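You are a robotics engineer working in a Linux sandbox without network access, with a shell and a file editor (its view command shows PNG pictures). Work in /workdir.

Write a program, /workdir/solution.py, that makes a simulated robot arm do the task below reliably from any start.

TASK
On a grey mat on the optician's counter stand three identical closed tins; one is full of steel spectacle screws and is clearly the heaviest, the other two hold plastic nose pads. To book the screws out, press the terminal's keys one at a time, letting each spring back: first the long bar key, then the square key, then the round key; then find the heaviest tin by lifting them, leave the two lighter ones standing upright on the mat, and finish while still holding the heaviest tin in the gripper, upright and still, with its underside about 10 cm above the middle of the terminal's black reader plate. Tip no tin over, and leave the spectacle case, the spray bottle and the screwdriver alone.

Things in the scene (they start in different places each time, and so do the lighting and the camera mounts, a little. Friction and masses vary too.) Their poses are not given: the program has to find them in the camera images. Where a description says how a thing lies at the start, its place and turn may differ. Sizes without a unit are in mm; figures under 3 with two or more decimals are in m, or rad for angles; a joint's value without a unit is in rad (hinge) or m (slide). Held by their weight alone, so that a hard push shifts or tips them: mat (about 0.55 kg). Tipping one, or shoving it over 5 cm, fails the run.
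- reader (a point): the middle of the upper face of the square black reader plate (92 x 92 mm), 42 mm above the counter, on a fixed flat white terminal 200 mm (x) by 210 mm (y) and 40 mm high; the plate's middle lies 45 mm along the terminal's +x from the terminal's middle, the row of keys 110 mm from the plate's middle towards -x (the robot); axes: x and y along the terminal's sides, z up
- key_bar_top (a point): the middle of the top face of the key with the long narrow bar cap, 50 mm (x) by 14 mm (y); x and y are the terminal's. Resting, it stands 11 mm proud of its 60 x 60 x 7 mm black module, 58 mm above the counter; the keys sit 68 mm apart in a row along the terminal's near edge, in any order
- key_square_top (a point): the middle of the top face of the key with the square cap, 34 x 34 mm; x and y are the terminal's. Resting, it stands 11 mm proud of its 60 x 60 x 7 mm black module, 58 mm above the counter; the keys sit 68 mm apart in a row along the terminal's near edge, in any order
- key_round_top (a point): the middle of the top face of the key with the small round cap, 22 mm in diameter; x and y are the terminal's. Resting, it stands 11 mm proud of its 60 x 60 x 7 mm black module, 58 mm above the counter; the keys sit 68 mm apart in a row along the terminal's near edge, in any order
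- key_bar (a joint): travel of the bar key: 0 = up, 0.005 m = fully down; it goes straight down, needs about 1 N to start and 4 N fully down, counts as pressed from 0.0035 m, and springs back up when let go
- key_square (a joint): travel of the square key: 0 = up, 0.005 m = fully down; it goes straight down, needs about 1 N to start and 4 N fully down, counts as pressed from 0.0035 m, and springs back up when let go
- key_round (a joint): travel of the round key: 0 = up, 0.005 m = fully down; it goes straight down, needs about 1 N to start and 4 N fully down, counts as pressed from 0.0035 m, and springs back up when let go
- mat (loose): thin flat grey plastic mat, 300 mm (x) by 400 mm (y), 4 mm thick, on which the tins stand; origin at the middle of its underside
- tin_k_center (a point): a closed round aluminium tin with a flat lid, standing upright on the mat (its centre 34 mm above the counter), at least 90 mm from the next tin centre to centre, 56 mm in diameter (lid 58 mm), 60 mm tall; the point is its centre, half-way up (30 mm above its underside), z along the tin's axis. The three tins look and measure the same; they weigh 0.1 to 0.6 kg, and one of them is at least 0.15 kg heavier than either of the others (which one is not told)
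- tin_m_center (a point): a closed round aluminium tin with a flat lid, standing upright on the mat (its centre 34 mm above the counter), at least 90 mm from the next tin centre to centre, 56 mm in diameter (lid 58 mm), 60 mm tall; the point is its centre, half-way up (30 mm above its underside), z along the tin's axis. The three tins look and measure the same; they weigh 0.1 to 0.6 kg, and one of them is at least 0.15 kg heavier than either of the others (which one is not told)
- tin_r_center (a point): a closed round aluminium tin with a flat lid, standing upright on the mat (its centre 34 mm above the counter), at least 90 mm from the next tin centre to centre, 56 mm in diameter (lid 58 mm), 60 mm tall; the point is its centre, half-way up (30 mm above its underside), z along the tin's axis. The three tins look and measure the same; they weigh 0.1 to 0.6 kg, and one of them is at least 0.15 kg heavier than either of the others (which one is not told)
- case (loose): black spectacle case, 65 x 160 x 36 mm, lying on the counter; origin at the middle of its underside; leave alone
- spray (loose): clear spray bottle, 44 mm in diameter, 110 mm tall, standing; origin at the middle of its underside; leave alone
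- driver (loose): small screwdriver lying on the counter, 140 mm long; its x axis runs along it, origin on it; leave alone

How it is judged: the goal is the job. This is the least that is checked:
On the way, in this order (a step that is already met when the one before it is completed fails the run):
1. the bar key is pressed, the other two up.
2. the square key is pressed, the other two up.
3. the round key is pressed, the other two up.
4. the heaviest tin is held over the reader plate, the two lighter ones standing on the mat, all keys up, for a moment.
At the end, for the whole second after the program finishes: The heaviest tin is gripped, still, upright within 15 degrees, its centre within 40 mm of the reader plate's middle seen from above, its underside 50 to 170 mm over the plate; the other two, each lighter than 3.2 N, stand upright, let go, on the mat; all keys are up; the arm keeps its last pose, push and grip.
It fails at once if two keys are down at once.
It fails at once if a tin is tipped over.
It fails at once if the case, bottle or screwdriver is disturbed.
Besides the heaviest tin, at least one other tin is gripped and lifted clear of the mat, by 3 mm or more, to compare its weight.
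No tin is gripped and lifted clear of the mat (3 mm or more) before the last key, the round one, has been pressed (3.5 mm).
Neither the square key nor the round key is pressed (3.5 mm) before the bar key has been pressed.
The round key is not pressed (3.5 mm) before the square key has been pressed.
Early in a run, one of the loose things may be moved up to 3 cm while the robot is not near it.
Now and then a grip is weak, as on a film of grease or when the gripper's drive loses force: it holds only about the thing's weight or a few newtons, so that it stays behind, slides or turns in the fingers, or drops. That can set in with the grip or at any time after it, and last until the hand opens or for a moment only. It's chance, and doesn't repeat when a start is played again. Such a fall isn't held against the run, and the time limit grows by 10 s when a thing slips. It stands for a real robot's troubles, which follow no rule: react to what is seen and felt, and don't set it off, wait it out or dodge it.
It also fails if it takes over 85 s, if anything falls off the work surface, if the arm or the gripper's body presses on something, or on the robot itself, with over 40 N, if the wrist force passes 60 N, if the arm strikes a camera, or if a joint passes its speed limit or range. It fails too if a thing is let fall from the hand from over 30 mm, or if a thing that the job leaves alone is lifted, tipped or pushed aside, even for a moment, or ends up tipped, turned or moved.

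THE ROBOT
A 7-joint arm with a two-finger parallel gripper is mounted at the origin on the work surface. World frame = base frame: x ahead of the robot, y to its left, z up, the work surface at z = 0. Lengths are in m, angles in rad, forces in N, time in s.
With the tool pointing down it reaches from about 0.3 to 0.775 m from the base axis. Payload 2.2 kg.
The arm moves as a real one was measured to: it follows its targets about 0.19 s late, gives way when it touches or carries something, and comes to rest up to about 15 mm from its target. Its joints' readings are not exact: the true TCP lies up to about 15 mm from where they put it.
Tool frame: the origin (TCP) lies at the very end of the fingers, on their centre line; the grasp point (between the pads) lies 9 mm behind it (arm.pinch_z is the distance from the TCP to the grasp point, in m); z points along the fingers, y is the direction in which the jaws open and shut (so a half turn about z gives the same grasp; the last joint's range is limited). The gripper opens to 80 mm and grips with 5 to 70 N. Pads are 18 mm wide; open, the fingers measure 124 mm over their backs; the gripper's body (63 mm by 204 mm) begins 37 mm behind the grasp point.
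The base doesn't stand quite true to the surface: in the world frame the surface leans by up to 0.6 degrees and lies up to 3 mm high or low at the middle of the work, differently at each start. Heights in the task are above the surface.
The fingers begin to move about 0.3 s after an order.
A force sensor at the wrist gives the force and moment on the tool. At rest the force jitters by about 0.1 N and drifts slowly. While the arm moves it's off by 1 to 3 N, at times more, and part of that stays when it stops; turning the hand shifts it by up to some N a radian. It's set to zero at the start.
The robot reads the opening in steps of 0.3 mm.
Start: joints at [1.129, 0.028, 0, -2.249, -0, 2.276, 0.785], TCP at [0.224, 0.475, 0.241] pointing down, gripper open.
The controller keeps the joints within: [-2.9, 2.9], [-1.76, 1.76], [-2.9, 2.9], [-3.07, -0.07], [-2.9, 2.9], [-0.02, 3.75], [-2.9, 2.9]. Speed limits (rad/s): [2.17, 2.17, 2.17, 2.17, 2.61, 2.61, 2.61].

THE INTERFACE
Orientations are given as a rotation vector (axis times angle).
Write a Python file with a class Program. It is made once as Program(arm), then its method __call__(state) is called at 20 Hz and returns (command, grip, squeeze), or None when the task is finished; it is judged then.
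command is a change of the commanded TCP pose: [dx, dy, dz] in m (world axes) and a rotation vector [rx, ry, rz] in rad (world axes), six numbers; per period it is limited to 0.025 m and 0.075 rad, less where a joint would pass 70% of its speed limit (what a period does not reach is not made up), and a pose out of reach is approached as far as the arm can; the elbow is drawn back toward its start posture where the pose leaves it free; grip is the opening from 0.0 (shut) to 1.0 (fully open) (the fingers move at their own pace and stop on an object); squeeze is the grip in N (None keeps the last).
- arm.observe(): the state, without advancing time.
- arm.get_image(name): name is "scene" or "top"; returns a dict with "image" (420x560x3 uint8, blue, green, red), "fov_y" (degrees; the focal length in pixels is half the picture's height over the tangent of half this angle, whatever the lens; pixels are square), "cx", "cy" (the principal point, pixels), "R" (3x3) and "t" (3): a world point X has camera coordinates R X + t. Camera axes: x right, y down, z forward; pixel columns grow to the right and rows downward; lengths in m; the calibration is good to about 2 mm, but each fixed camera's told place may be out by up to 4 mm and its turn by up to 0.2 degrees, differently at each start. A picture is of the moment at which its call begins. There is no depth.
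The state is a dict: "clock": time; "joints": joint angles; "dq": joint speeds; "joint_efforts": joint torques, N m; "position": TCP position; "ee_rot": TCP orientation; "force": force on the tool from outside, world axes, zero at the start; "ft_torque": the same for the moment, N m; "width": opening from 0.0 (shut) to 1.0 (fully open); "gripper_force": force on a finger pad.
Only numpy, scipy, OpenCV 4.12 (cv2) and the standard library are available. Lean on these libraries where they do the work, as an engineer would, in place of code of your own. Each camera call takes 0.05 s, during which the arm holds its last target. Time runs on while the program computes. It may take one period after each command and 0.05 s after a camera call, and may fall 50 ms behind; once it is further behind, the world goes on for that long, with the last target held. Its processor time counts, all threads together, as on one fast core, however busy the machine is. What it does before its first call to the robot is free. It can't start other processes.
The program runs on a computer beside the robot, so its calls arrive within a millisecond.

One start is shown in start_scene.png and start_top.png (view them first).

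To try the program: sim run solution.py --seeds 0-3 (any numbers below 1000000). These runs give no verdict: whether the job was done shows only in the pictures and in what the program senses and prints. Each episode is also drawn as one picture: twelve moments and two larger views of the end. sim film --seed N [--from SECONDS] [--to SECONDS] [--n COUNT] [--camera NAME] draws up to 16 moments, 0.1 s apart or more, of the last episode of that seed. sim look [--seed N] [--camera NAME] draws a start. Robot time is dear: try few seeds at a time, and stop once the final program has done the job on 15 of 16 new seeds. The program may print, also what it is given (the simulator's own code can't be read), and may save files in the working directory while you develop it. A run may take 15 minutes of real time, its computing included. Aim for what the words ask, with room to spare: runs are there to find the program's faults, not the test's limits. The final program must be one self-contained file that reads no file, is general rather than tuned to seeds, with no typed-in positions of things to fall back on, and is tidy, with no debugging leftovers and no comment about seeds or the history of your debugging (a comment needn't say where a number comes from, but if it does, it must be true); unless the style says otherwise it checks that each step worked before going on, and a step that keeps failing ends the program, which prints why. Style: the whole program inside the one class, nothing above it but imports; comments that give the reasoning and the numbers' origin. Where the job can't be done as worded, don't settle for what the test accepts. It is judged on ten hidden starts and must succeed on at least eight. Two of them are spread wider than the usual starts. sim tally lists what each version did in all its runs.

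View /workdir/start_scene.png

View /workdir/start_top.png

```bash
cd /workdir; ls -la; sim --help; sim run --help; sim look --help; nproc; python3 -V
```

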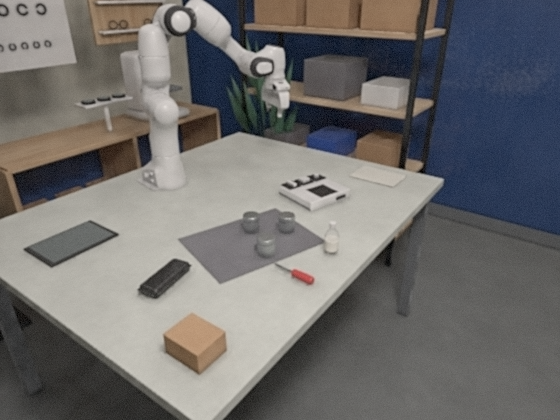

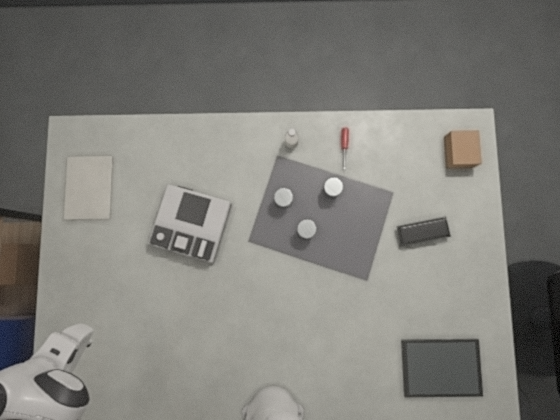

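```text
total 640
drwxr-xr-x  3 agent agent   4096 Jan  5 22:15 .
drwxr-xr-x 23 root  root    4096 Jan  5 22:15 ..
drwxr-xr-x  2 agent agent   4096 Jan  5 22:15 pics
-rw-r--r--  1 agent agent 344501 Jan  1  1970 start_scene.png
-rw-r--r--  1 agent agent 293795 Jan  1  1970 start_top.png
usage: sim [-h] {run,look,film,tally} ...

positional arguments:
  {run,look,film,tally}

options:
  -h, --help            show this help message and exit
usage: sim run [-h] [--seeds SEEDS] [--film] program

positional arguments:
  program

options:
  -h, --help     show this help message and exit
  --seeds SEEDS
  --film
usage: sim look [-h] [--seed SEED] [--camera CAMERA]

options:
  -h, --help       show this help message and exit
  --seed SEED
  --camera CAMERA
4
Python 3.13.15
```

```bash
cd /workdir; mkdir -p d; cat > grab.py <<'E'
import numpy as np, cv2, pickle, time
class Program:
    def __init__(s, arm):
        s.arm=arm
        print([a for a in dir(arm) if not a.startswith('_')], arm.pinch_z)
        st=arm.observe(); print(st)
        d={n:[arm.get_image(n) for _ in range(4)] for n in('top','scene')}
        for n in d: print({k:v for k,v in d[n][0].items() if k!='image'})
        pickle.dump(d,open('d/g_%d.pkl'%int(abs(d['top'][0]['t'][0])*1e7),'wb'))
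    def __call__(s,st): return None
E
time sim run grab.py --seeds 0-1; sim look --seed 5 --camera top; ls pics d; sim tally
```

```text
seed 0: ran (1.7 s)
  peaks (forces smoothed over 0.04 s; joint_speed as a share of its limit): {'wrist_N': 0.03, 'joint_speed': 0.0}
  printed:
    ['PlanningError', 'get_image', 'observe', 'pinch_z'] 0.0088
    {'clock': 0.0, 'joints': array([ 1.12889650e+00,  2.66749033e-02, -1.11950519e-03, -2.24811154e+00,
           -1.62528859e-07,  2.27646248e+00,  7.85406322e-01]), 'dq': array([-0.00285232, -0.00147791, -0.00260641, -0.00092503,  0.00117649,
            0.00425018,  0.00021648]), 'joint_efforts': array([  0.07060072, -28.99808273,   0.16904947,  20.61252695,
             0.46455882,   2.19456814,  -0.05243598]), 'position': array([0.22521461, 0.47465544, 0.24197237]), 'ee_rot': array([-2.65449229e+00, -1.67863081e+00, -2.24969420e-03]), 'force': array([0., 0., 0.]), 'ft_torque': array([-0.00190081, -0.00122952, -0.00285913]), 'gripper_force': 0.0, 'width': 0.9994285714285716}
    {'fov_y': 57.898748382634516, 'cx': 283.64944128750045, 'cy': 209.65126447113184, 'R': array([[-0.00589821, -0.99997637, -0.0035323 ],
           [-0.98894619,  0.00635643, -0.14813855],
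           [ 0.1481575 ,  0.0026195 , -0.98896031]]), 't': array([-0.0431706 ,  0.62246135,  1.11581908])}
    {'fov_y': 52.51788248707556, 'cx': 280.1138422025888, 'cy': 210.82214729525137, 'R': array([[ 0.81210167,  0.58349782,  0.00460047],
           [ 0.27282824, -0.37272458, -0.88692792],
           [-0.5158058 ,  0.72153079, -0.46188494]]), 't': array([-0.47645917, -0.1231691 ,  1.83702669])}
seed 1: ran (1.7 s)
  peaks (forces smoothed over 0.04 s; joint_speed as a share of its limit): {'wrist_N': 0.05, 'joint_speed': 0.0}
  printed:
    ['PlanningError', 'get_image', 'observe', 'pinch_z'] 0.0088
    {'clock': 0.0, 'joints': array([ 1.12890057e+00,  2.66845447e-02, -1.12983488e-03, -2.24811400e+00,
            1.14615892e-06,  2.27647601e+00,  7.85398234e-01]), 'dq': array([-0.00243666,  0.00055867,  0.00307069,  0.00229914,  0.00151415,
            0.00195317,  0.00136371]), 'joint_efforts': array([ -0.07675762, -28.79020963,   0.02990323,  20.71655542,
             0.47749633,   2.21407977,  -0.05287082]), 'position': array([0.22521794, 0.47465506, 0.24196743]), 'ee_rot': array([-2.65449032e+00, -1.67863139e+00, -2.25099836e-03]), 'force': array([0., 0., 0.]), 'ft_torque': array([ 0.00282141, -0.00645526,  0.00190986]), 'gripper_force': 0.0, 'width': 0.9994285714285716}
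    {'fov_y': 57.898748382634516, 'cx': 283.64944128750045, 'cy': 209.65126447113184, 'R': array([[-0.0200374 , -0.99979751, -0.00185662],
           [-0.98867915,  0.02009069, -0.14869401],
           [ 0.1487012 , -0.00114384, -0.98888151]]), 't': array([-0.02173064,  0.62141154,  1.13715109])}
    {'fov_y': 52.51788248707556, 'cx': 280.1138422025888, 'cy': 210.82214729525137, 'R': array([[ 8.16658928e-01,  5.77120426e-01,  4.58272476e-04],
           [ 2.52690859e-01, -3.56858114e-01, -8.99332873e-01],
           [-5.18859832e-01,  7.34564021e-01, -4.37264421e-01]]), 't': array([-0.48272964, -0.11227771,  1.83695527])}
2 run
picture: /workdir/pics/look_1.png
d:
g_217306.pkl
g_431705.pkl

pics:
look_1.png
version 1, grab.py: 2 runs, on seeds 0-1; peak wrist force 0 N, highest fall 0 mm, largest shift of a thing to be left alone 0 mm
The program as it stands hasn't run.

real	0m3.004s
user	0m0.019s
sys	0m0.009s
```

```bash
cd /workdir; cat > grab.py <<'E'
import numpy as np, cv2, pickle, time
class Program:
    def __init__(s, arm):
        d={n:[arm.get_image(n) for _ in range(4)] for n in('top','scene')}
        f='d/g_%d.pkl'%int(abs(d['top'][0]['t'][0])*1e7); print(f)
        pickle.dump(d,open(f,'wb'))
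    def __call__(s,st): return None
E
sim run grab.py --seeds 2-15 | grep -E 'seed|d/g' | paste - - | awk '{gsub(":","",$2); print "mv",$NF,"d/s"$2".pkl"}' | sh; mv d/g_431705.pkl d/s0.pkl; mv d/g_217306.pkl d/s1.pkl; ls d
python3 -c "
import pickle,cv2,numpy as np
for n,(a,b,c,e) in dict(top=(80,330,90,490),scene=(130,330,110,430)).items():
  L=[]
  for i in range(16):
    d=pickle.load(open(f'd/s{i}.pkl','rb'))[n]
    im=np.mean([x['image'] for x in d],0).astype('uint8')[a:b,c:e]
    L.append(cv2.resize(im,(480,300),interpolation=cv2.INTER_CUBIC))
    print(n,i,(-d[0]['R'].T@d[0]['t']).round(3),d[0]['fov_y'],np.std(d[0]['image'].astype(float)-d[1]['image'])/1.41)
  cv2.imwrite(f'd/{n}.png',np.vstack([np.hstack(L[i:i+4]) for i in range(0,16,4)]))
"
```

View /workdir/d/top.png

View /workdir/d/scene.png

```text
s0.pkl
s1.pkl
s10.pkl
s11.pkl
s12.pkl
s13.pkl
s14.pkl
s15.pkl
s2.pkl
s3.pkl
s4.pkl
s5.pkl
s6.pkl
s7.pkl
s8.pkl
s9.pkl
top 0 [ 0.45  -0.05   1.196] 57.898748382634516 2.584046615252332
top 1 [ 0.445 -0.033  1.217] 57.898748382634516 2.3849069886381193
top 2 [ 0.442 -0.024  1.218] 57.898748382634516 2.9309437895240587
top 3 [ 0.446 -0.036  1.216] 57.898748382634516 2.6559002348746743
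top 4 [ 0.443 -0.044  1.224] 57.898748382634516 2.5062272633610765
top 5 [ 0.444 -0.031  1.206] 57.898748382634516 2.9864272717655416
top 6 [ 0.48  -0.05   1.211] 57.898748382634516 2.5815459526376254
top 7 [ 0.426 -0.052  1.2  ] 57.898748382634516 2.54967562434528
top 8 [ 0.47  -0.022  1.21 ] 57.898748382634516 3.207731760325196
top 9 [ 0.451 -0.03   1.22 ] 57.898748382634516 2.691015928013186
top 10 [ 0.479 -0.046  1.228] 57.898748382634516 2.7856721778215503
top 11 [ 0.437 -0.037  1.222] 57.898748382634516 2.6914300056640332
top 12 [ 0.446 -0.021  1.209] 57.898748382634516 2.5147568421994455
top 13 [ 0.475 -0.04   1.222] 57.898748382634516 2.744658822128224
top 14 [ 0.46  -0.031  1.211] 57.898748382634516 3.000229880859877
top 15 [ 0.438 -0.038  1.217] 57.898748382634516 2.495422395141966
scene 0 [ 1.368 -1.093  0.741] 52.51788248707556 3.199108549394518
scene 1 [ 1.376 -1.111  0.702] 52.51788248707556 3.1588421872228305
scene 2 [ 1.387 -1.09   0.726] 52.51788248707556 3.2890470319152416
scene 3 [ 1.379 -1.103  0.736] 52.51788248707556 2.8126060918007254
scene 4 [ 1.389 -1.074  0.732] 52.51788248707556 3.1332212091432723
scene 5 [ 1.373 -1.109  0.721] 52.51788248707556 3.185037982661084
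scene 6 [ 1.374 -1.098  0.733] 52.51788248707556 2.99832761793593
scene 7 [ 1.359 -1.114  0.703] 52.51788248707556 2.905231393435471
scene 8 [ 1.403 -1.091  0.705] 52.51788248707556 2.826321703872693
scene 9 [ 1.382 -1.081  0.716] 52.51788248707556 2.932534967773452
scene 10 [ 1.376 -1.089  0.722] 52.51788248707556 2.8425408708815
scene 11 [ 1.36  -1.071  0.735] 52.51788248707556 3.038654383292788
scene 12 [ 1.37  -1.081  0.754] 52.51788248707556 2.892526414675956
scene 13 [ 1.397 -1.092  0.728] 52.51788248707556 3.210317080690504
scene 14 [ 1.384 -1.098  0.733] 52.51788248707556 2.8637182169488273
scene 15 [ 1.369 -1.12   0.709] 52.51788248707556 3.2962884642064947
```

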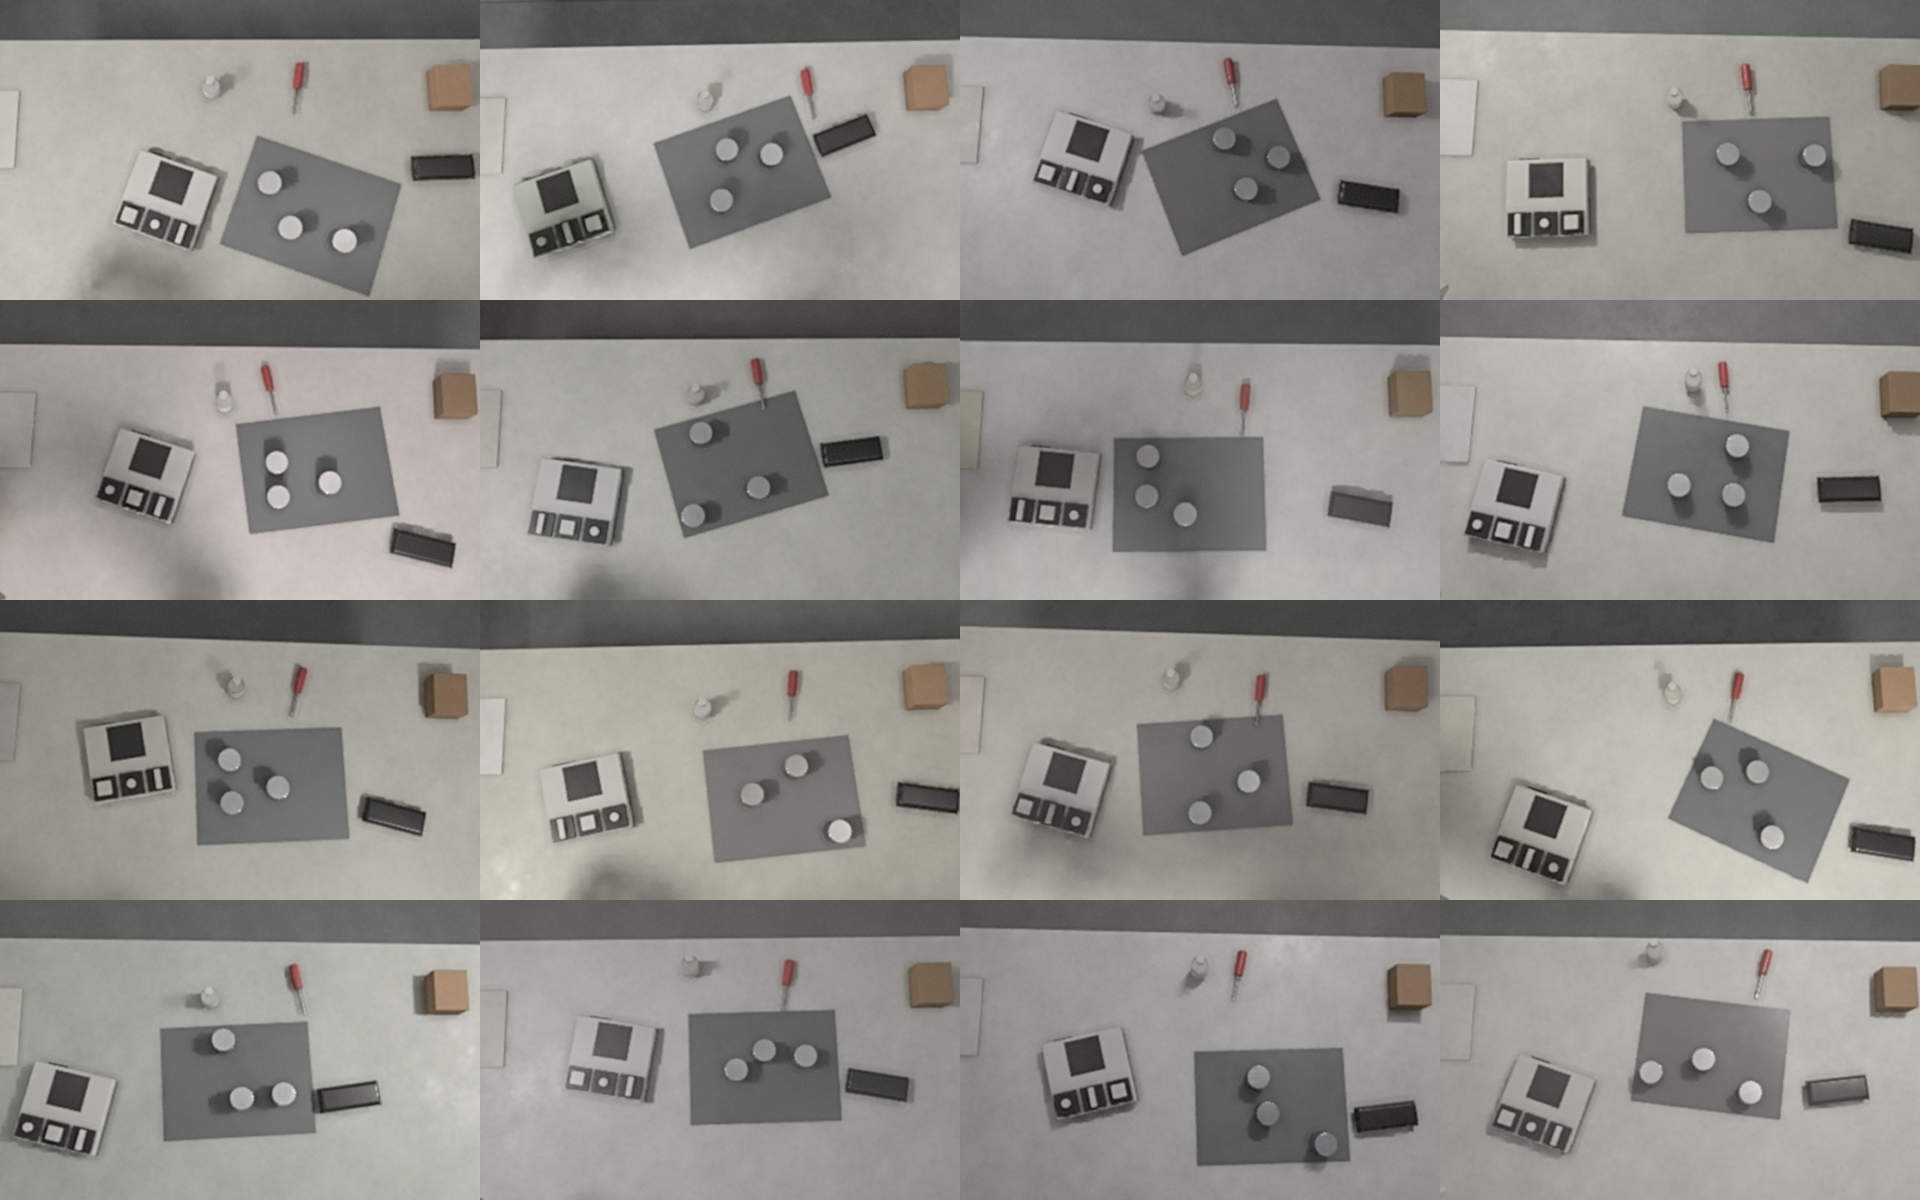

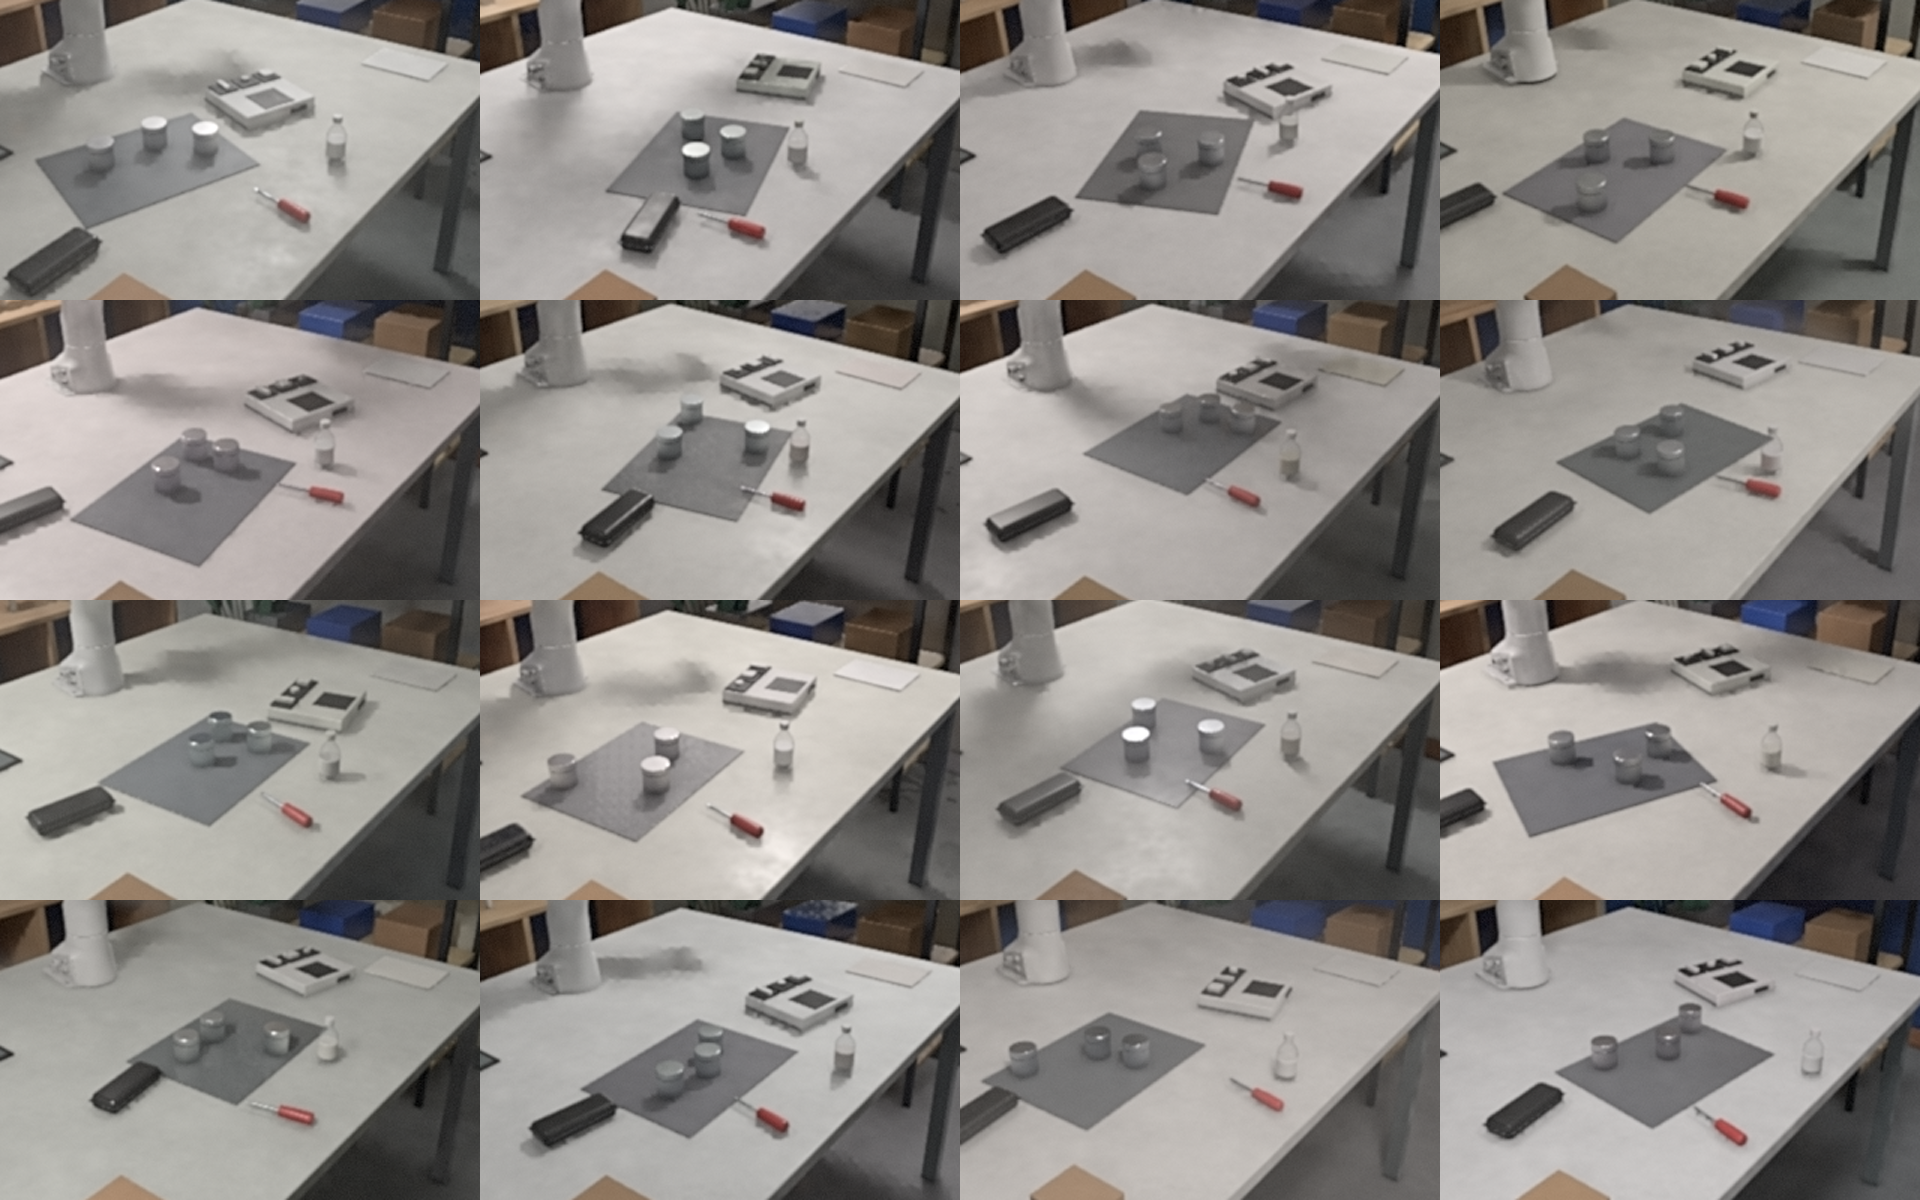

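```bash
cd /workdir; ls; cat > probe.py <<'E'
import numpy as np, cv2, pickle
from scipy.spatial.transform import Rotation as Ro
class Program:
    def __init__(s, arm):
        s.arm=arm; s.st=arm.observe(); s.p=s.st['position'].copy(); s.R=Ro.from_rotvec(s.st['ee_rot']); s.g=1.; s.log=[]; s.shots=[]
        s.gen=s.run()
    def __call__(s,st):
        s.st=st; s.log.append((st,s.p.copy(),s.R.as_rotvec()))
        c=next(s.gen,None)
        return None if c is None else (c,s.g,20)
    def move(s,p,R,T):
        n=int(T*20); d=np.array(p)-s.p; r=(R*s.R.inv()).as_rotvec(); u=np.linspace(0,1,n+1); u=np.diff(u*u*(3-2*u))
        for k in u:
            s.p=s.p+k*d; s.R=Ro.from_rotvec(k*r)*s.R
            yield np.r_[k*d,k*r]
    def wait(s,T):
        for _ in range(int(T*20)): yield np.zeros(6)
    def shot(s):
        s.shots.append((s.arm.observe(),{n:[s.arm.get_image(n) for _ in range(2)] for n in('top','scene')}))
    def run(s):
        D=lambda yaw,tilt=0,roll=0:Ro.from_euler('z',yaw)*Ro.from_euler('y',-tilt)*Ro.from_euler('x',np.pi+roll)
        s.shot()
        for p,R,T in [((.45,.28,.12),D(0),1.6),((.45,.28,.12),D(.55,.5),1.2),((.55,-.1,.13),D(-.2,.7),2),((.55,-.1,.13),D(0),1.3),((.55,-.1,.13),D(-.9),1.3)]:
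            yield from s.move(p,R,T); yield from s.wait(1.2); s.shot()
            print(np.round((s.st['position']-s.p)*1e3,1),(Ro.from_rotvec(s.st['ee_rot'])*s.R.inv()).as_rotvec().round(3),s.st['force'].round(2),s.st['ft_torque'].round(3))
            s.g=1-s.g; yield from s.wait(1.5); s.shot()
        for d in [(.002,0,0)]*5+[(0,.002,0)]*5+[(0,0,-.002)]*5+[(0,0,.002)]*6:
            yield from s.move(s.p+d,s.R,.1); yield from s.wait(.4); print(d,np.round((s.st['position']-(.55,-.1,.13))*1e3,1),s.st['force'].round(2))
        pickle.dump((s.log,s.shots),open('d/probe.pkl','wb'))
E
sim run probe.py --seeds 0; python3 -c "import matplotlib; print('mpl')"
cat > v.py <<'E'
import pickle,cv2,numpy as np
log,shots=pickle.load(open('d/probe.pkl','rb'))
def proj(c,X):
    x=c['R']@X+c['t'];f=210/np.tan(np.radians(c['fov_y'])/2);return f*x[:2]/x[2]+[c['cx'],c['cy']]
rows=[]
for n in('top','scene'):
  L=[]
  for st,d in shots[1:]:
    im=np.mean([x['image'] for x in d[n]],0).astype('uint8');u=proj(d[n][0],st['position'])
    c=cv2.resize(cv2.getRectSubPix(im,(90,90),tuple(u)),None,fx=4,fy=4,interpolation=cv2.INTER_CUBIC);cv2.circle(c,(180,180),2,(0,0,255),-1);L.append(c)
  rows+=[np.hstack(L[0::2]),np.hstack(L[1::2])]
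cv2.imwrite('d/v.png',np.vstack(rows))
for st,p,r in log[:100:2]: print(round(st['clock'],2),(p*1e3).round(),(st['position']*1e3).round(1),st['force'].round(1),round(st['width'],3),round(st['gripper_force'],1))
E
python3 v.py
```

View /workdir/d/v.png

```text
d
grab.py
pics
start_scene.png
start_top.png
seed 0: ran (34.9 s)
  peaks (forces smoothed over 0.04 s; joint_speed as a share of its limit): {'wrist_N': 0.97, 'joint_speed': 0.51}
  printed:
    [-3.5 -3.9  1.3] [-0.003  0.015  0.011] [ 1.01 -1.24 -0.21] [-0.007 -0.061 -0.016]
    [ 2.1 -0.   1.1] [-0.011  0.008 -0.002] [ 0.59 -0.12  0.47] [-0.328  0.601 -0.01 ]
    [-3.   1.2  0.4] [0.003 0.016 0.005] [ 0.61 -0.95  0.86] [ 0.209  0.895 -0.021]
    [-1.3 -1.6  0.3] [-0.015 -0.016 -0.003] [ 0.99 -0.71  0.17] [-0.003 -0.006 -0.008]
    [-1.5 -2.2  0.1] [-0.011 -0.015  0.019] [ 0.86 -1.91 -0.04] [-0.062 -0.028 -0.027]
    (0.002, 0, 0) [ 0.1 -0.3  0.8] [ 0.87 -1.74  0.03]
    (0.002, 0, 0) [ 2.1 -0.1  0.8] [ 0.8  -2.   -0.31]
    (0.002, 0, 0) [4.1 0.  0.8] [ 0.8  -1.91  0.02]
    (0.002, 0, 0) [6.1 0.2 0.8] [ 0.54 -2.17 -0.09]
    (0.002, 0, 0) [8.1 0.3 0.8] [ 0.71 -2.19 -0.02]
    (0, 0.002, 0) [8.5 2.3 0.6] [ 0.66 -2.06  0.41]
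    (0, 0.002, 0) [8.8 4.1 0.6] [ 0.48 -2.26  0.03]
    (0, 0.002, 0) [9.1 5.9 0.6] [ 0.69 -2.11 -0.05]
    (0, 0.002, 0) [9.4 7.6 0.6] [ 0.81 -2.21  0.05]
    (0, 0.002, 0) [9.6 9.3 0.6] [ 0.65 -2.06  0.13]
    (0, 0, -0.002) [ 9.   9.4 -1.1] [ 1.02 -1.92 -0.03]
    (0, 0, -0.002) [ 8.4  9.5 -3. ] [ 0.61 -2.06  0.07]
    (0, 0, -0.002) [ 7.7  9.6 -4.8] [ 0.73 -2.03 -0.14]
    (0, 0, -0.002) [ 7.   9.7 -6.6] [ 0.77 -2.01  0.16]
    (0, 0, -0.002) [ 6.4  9.8 -8.5] [ 1.01 -2.21  0.21]
    (0, 0, 0.002) [ 7.1  9.7 -7.9] [ 0.79 -1.98  0.36]
    (0, 0, 0.002) [ 8.1  9.6 -7.1] [ 0.87 -2.12 -0.02]
    (0, 0, 0.002) [ 9.   9.4 -6.3] [ 0.93 -2.03 -0.07]
    (0, 0, 0.002) [10.   9.3 -5.5] [ 0.69 -1.88  0.1 ]
    (0, 0, 0.002) [11.   9.1 -4.8] [ 0.53 -1.91  0.31]
    (0, 0, 0.002) [11.9  9.  -3.9] [ 0.85 -2.02 -0.06]
seed 0 drawn, picture: /workdir/pics/film_17_0.png
1 run
0.0 [225. 475. 242.] [225.2 474.7 242. ] [0. 0. 0.] 0.999 0.0
0.3 [228. 472. 241.] [225.2 474.6 242. ] [-0.2  0.  -0.1] 0.999 0.0
0.4 [235. 466. 237.] [225.9 474.3 242. ] [-0.6  0.3  0.3] 0.999 0.0
0.5 [246. 457. 231.] [229.5 472.  241.4] [-0.7  0.6  0.4] 0.999 0.0
0.6 [260. 444. 223.] [237.2 465.3 238.6] [-1.2  0.5  0.2] 0.999 0.0
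0.7 [277. 430. 214.] [249.5 455.1 233.3] [-1.2  0.5  0.3] 0.999 0.0
0.8 [296. 413. 203.] [265.5 441.7 225.6] [-0.7  0.6 -0.1] 0.999 0.0
0.9 [317. 395. 192.] [283.9 425.8 216. ] [-0.4 -0.2 -0.1] 0.999 0.0
1.0 [338. 377. 181.] [303.7 408.1 205.5] [ 0.4  0.2 -0.6] 0.999 0.0
1.1 [359. 359. 170.] [324.4 389.2 194.5] [ 0.5 -0.1 -0.3] 0.999 0.0
1.2 [379. 342. 159.] [345.2 369.9 183.4] [ 1.4  0.5 -0.5] 0.999 0.0
1.3 [398. 325. 148.] [365.3 351.1 172.5] [-0.2 -0.6 -0.3] 0.999 0.0
1.4 [415. 310. 139.] [383.9 332.7 161.7] [ 1.2  0.7 -0.5] 0.999 0.0
1.5 [429. 298. 131.] [400.2 315.  151. ] [ 1.2 -0.1 -0.4] 0.999 0.0
1.6 [440. 288. 125.] [414.5 299.5 141.6] [ 1.2 -0.3 -0.3] 0.999 0.0
1.7 [447. 282. 121.] [427.1 287.3 134.1] [ 1.2 -1.3 -0.4] 0.999 0.0
1.8 [450. 280. 120.] [437.1 278.7 128.4] [ 1.1 -1.2 -0.5] 0.999 0.0
1.9 [450. 280. 120.] [443.8 273.5 124.4] [ 1.8 -1.2 -0.4] 0.999 0.0
2.0 [450. 280. 120.] [447.1 271.5 122.3] [ 1.4 -1.2 -0.3] 0.999 0.0
2.1 [450. 280. 120.] [447.8 272.3 121.8] [ 1.  -0.9 -0.3] 0.999 0.0
2.2 [450. 280. 120.] [447.3 273.8 121.9] [ 0.6 -0.7 -0.3] 0.999 0.0
2.3 [450. 280. 120.] [446.9 274.9 121.9] [ 0.6 -0.4 -0.1] 0.999 0.0
2.4 [450. 280. 120.] [446.7 275.4 121.8] [ 0.8 -0.6 -0.3] 0.999 0.0
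2.5 [450. 280. 120.] [446.7 275.4 121.7] [ 0.7 -0.9 -0.1] 0.999 0.0
2.6 [450. 280. 120.] [446.7 275.4 121.6] [ 0.8 -0.8 -0.2] 0.999 0.0
2.7 [450. 280. 120.] [446.7 275.5 121.5] [ 1.  -0.7 -0.4] 0.999 0.0
2.8 [450. 280. 120.] [446.7 275.7 121.4] [ 1.1 -0.9 -0.4] 0.999 0.0
2.9 [450. 280. 120.] [446.6 275.9 121.4] [ 1.2 -1.  -0.3] 0.999 0.0
3.0 [450. 280. 120.] [446.5 276.1 121.3] [ 1.  -1.2 -0.2] 0.999 0.0
3.3 [450. 280. 120.] [446.5 276.3 121.2] [ 1.2 -0.9 -0.3] 0.999 0.0
3.4 [450. 280. 120.] [446.4 276.4 121.1] [ 1.1 -1.  -0.2] 0.999 0.0
3.5 [450. 280. 120.] [446.3 276.7 121.1] [ 1.1 -0.7 -0.2] 0.999 0.0
3.6 [450. 280. 120.] [446.3 276.8 121. ] [ 0.8 -0.8 -0.2] 0.924 0.0
3.7 [450. 280. 120.] [446.3 276.8 121. ] [ 0.9 -0.8 -0.2] 0.805 0.0
3.8 [450. 280. 120.] [446.3 276.7 120.9] [ 0.9 -0.9 -0.3] 0.682 0.0
3.9 [450. 280. 120.] [446.4 276.7 120.9] [ 1.  -1.1 -0.3] 0.556 0.0
4.0 [450. 280. 120.] [446.4 276.7 120.9] [ 0.7 -0.7 -0.3] 0.434 0.0
4.1 [450. 280. 120.] [446.4 276.7 120.8] [ 0.9 -1.  -0.2] 0.308 0.0
4.2 [450. 280. 120.] [446.4 276.7 120.8] [ 0.9 -0.8 -0.1] 0.185 0.0
4.3 [450. 280. 120.] [446.5 276.7 120.8] [ 0.9 -0.8 -0.1] 0.06 0.0
4.4 [450. 280. 120.] [446.5 276.7 120.7] [ 0.8 -0.8 -0.1] 0.006 0.0
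4.5 [450. 280. 120.] [446.5 276.7 120.7] [ 1.1 -0.8 -0.1] 0.006 0.0
4.6 [450. 280. 120.] [446.5 276.7 120.7] [ 1.  -0.7 -0.2] 0.006 0.0
4.7 [450. 280. 120.] [446.5 276.7 120.6] [ 0.8 -0.7 -0.1] 0.006 0.0
5.0 [450. 280. 120.] [446.6 276.7 120.6] [ 0.8 -0.8 -0.2] 0.006 0.0
5.1 [450. 280. 120.] [447.5 277.2 121. ] [ 0.4 -1.1 -0.6] 0.006 0.0
5.2 [450. 280. 120.] [450.4 278.8 122. ] [ 1.  -1.3 -0.2] 0.006 0.0
5.3 [450. 280. 120.] [453.7 281.  121.9] [ 1.7 -0.7 -0.1] 0.006 0.0
5.4 [450. 280. 120.] [456.  282.6 120. ] [ 0.8 -0.2 -0.4] 0.006 0.0
5.5 [450. 280. 120.] [457.5 283.6 117.5] [ 0.6 -0.9 -0. ] 0.006 0.0
Traceback (most recent call last):
  File "<string>", line 1, in <module>
    import matplotlib; print('mpl')
    ^^^^^^^^^^^^^^^^^
ModuleNotFoundError: No module named 'matplotlib'
```

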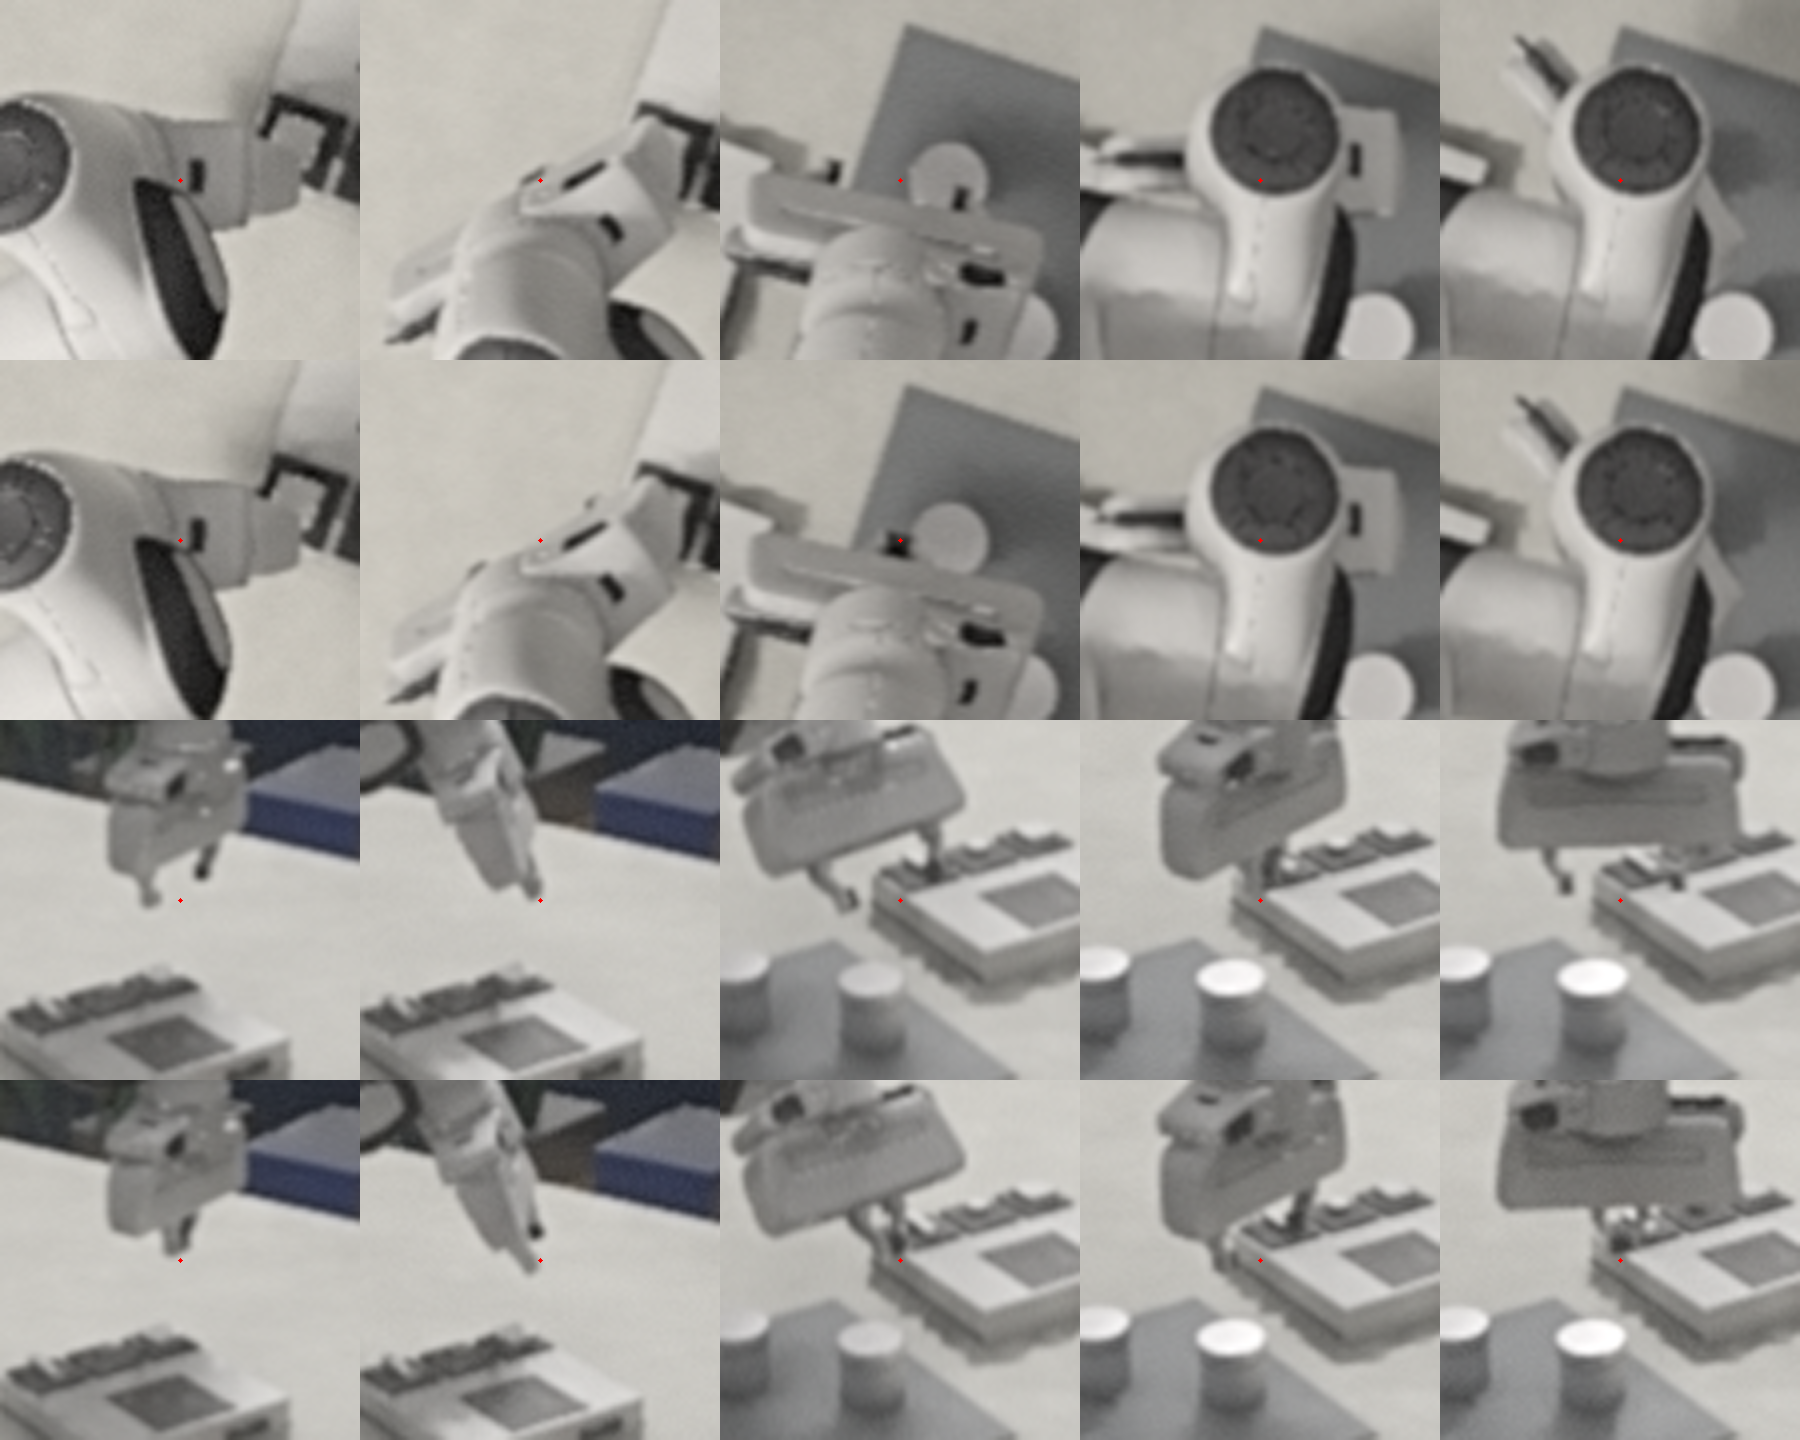

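```bash
cd /workdir; cat > v2.py <<'E'
import pickle,cv2,numpy as np
from scipy import ndimage as N, optimize as O
L=[]
for i in range(16):
    d=pickle.load(open(f'd/s{i}.pkl','rb'))['top'];c=d[0]
    im=np.mean([x['image'] for x in d],0);g=im.mean(2)
    gy=N.gaussian_filter(g,(1,2),order=(1,0));P=[]
    for u in range(75,470,4):
        v=85+gy[85:130,u].argmax();a,b,e=gy[v-1:v+2,u];P.append((u,v+.5*(a-e)/(a-2*b+e)))
    f=210/np.tan(np.radians(c['fov_y'])/2);P=(np.array(P)-[c['cx'],c['cy']])/f
    def r(x):
        Q=P*(1+x[0]*(P**2).sum(1))[:,None];return f*(Q[:,1]-x[1]-x[2]*Q[:,0])
    s=O.least_squares(r,[0,-.25,0],loss='soft_l1',f_scale=.2);print(i,s.x.round(3),np.median(abs(s.fun)).round(2))
    if i in(2,5,14,13,6,1):L.append(cv2.resize(np.clip((im[100:310,110:410]-20)*1.5,0,255).astype('uint8'),None,fx=3,fy=3,interpolation=cv2.INTER_CUBIC))
cv2.imwrite('d/v.png',np.vstack([np.hstack(L[i:i+2]) for i in(0,2,4)]))
E
python3 v2.py
```

View /workdir/d/v.png

```text
0 [ 0.005 -0.256 -0.003] 0.03
1 [ 0.003 -0.245 -0.019] 0.04
2 [-0.001 -0.25   0.025] 0.03
3 [-0.001 -0.267  0.018] 0.04
4 [ 0.001 -0.241  0.011] 0.04
5 [-0.001 -0.257 -0.004] 0.03
6 [-0.002 -0.248  0.009] 0.03
7 [-0.002 -0.252  0.02 ] 0.05
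8 [ 0.004 -0.254  0.036] 0.03
9 [ 0.001 -0.245 -0.023] 0.03
10 [ 0.003 -0.27   0.032] 0.03
11 [ 0.004 -0.244 -0.013] 0.04
12 [-0.001 -0.252  0.014] 0.03
13 [-0.002 -0.258 -0.01 ] 0.03
14 [-0.002 -0.27   0.023] 0.04
15 [-0.002 -0.259  0.014] 0.04
```

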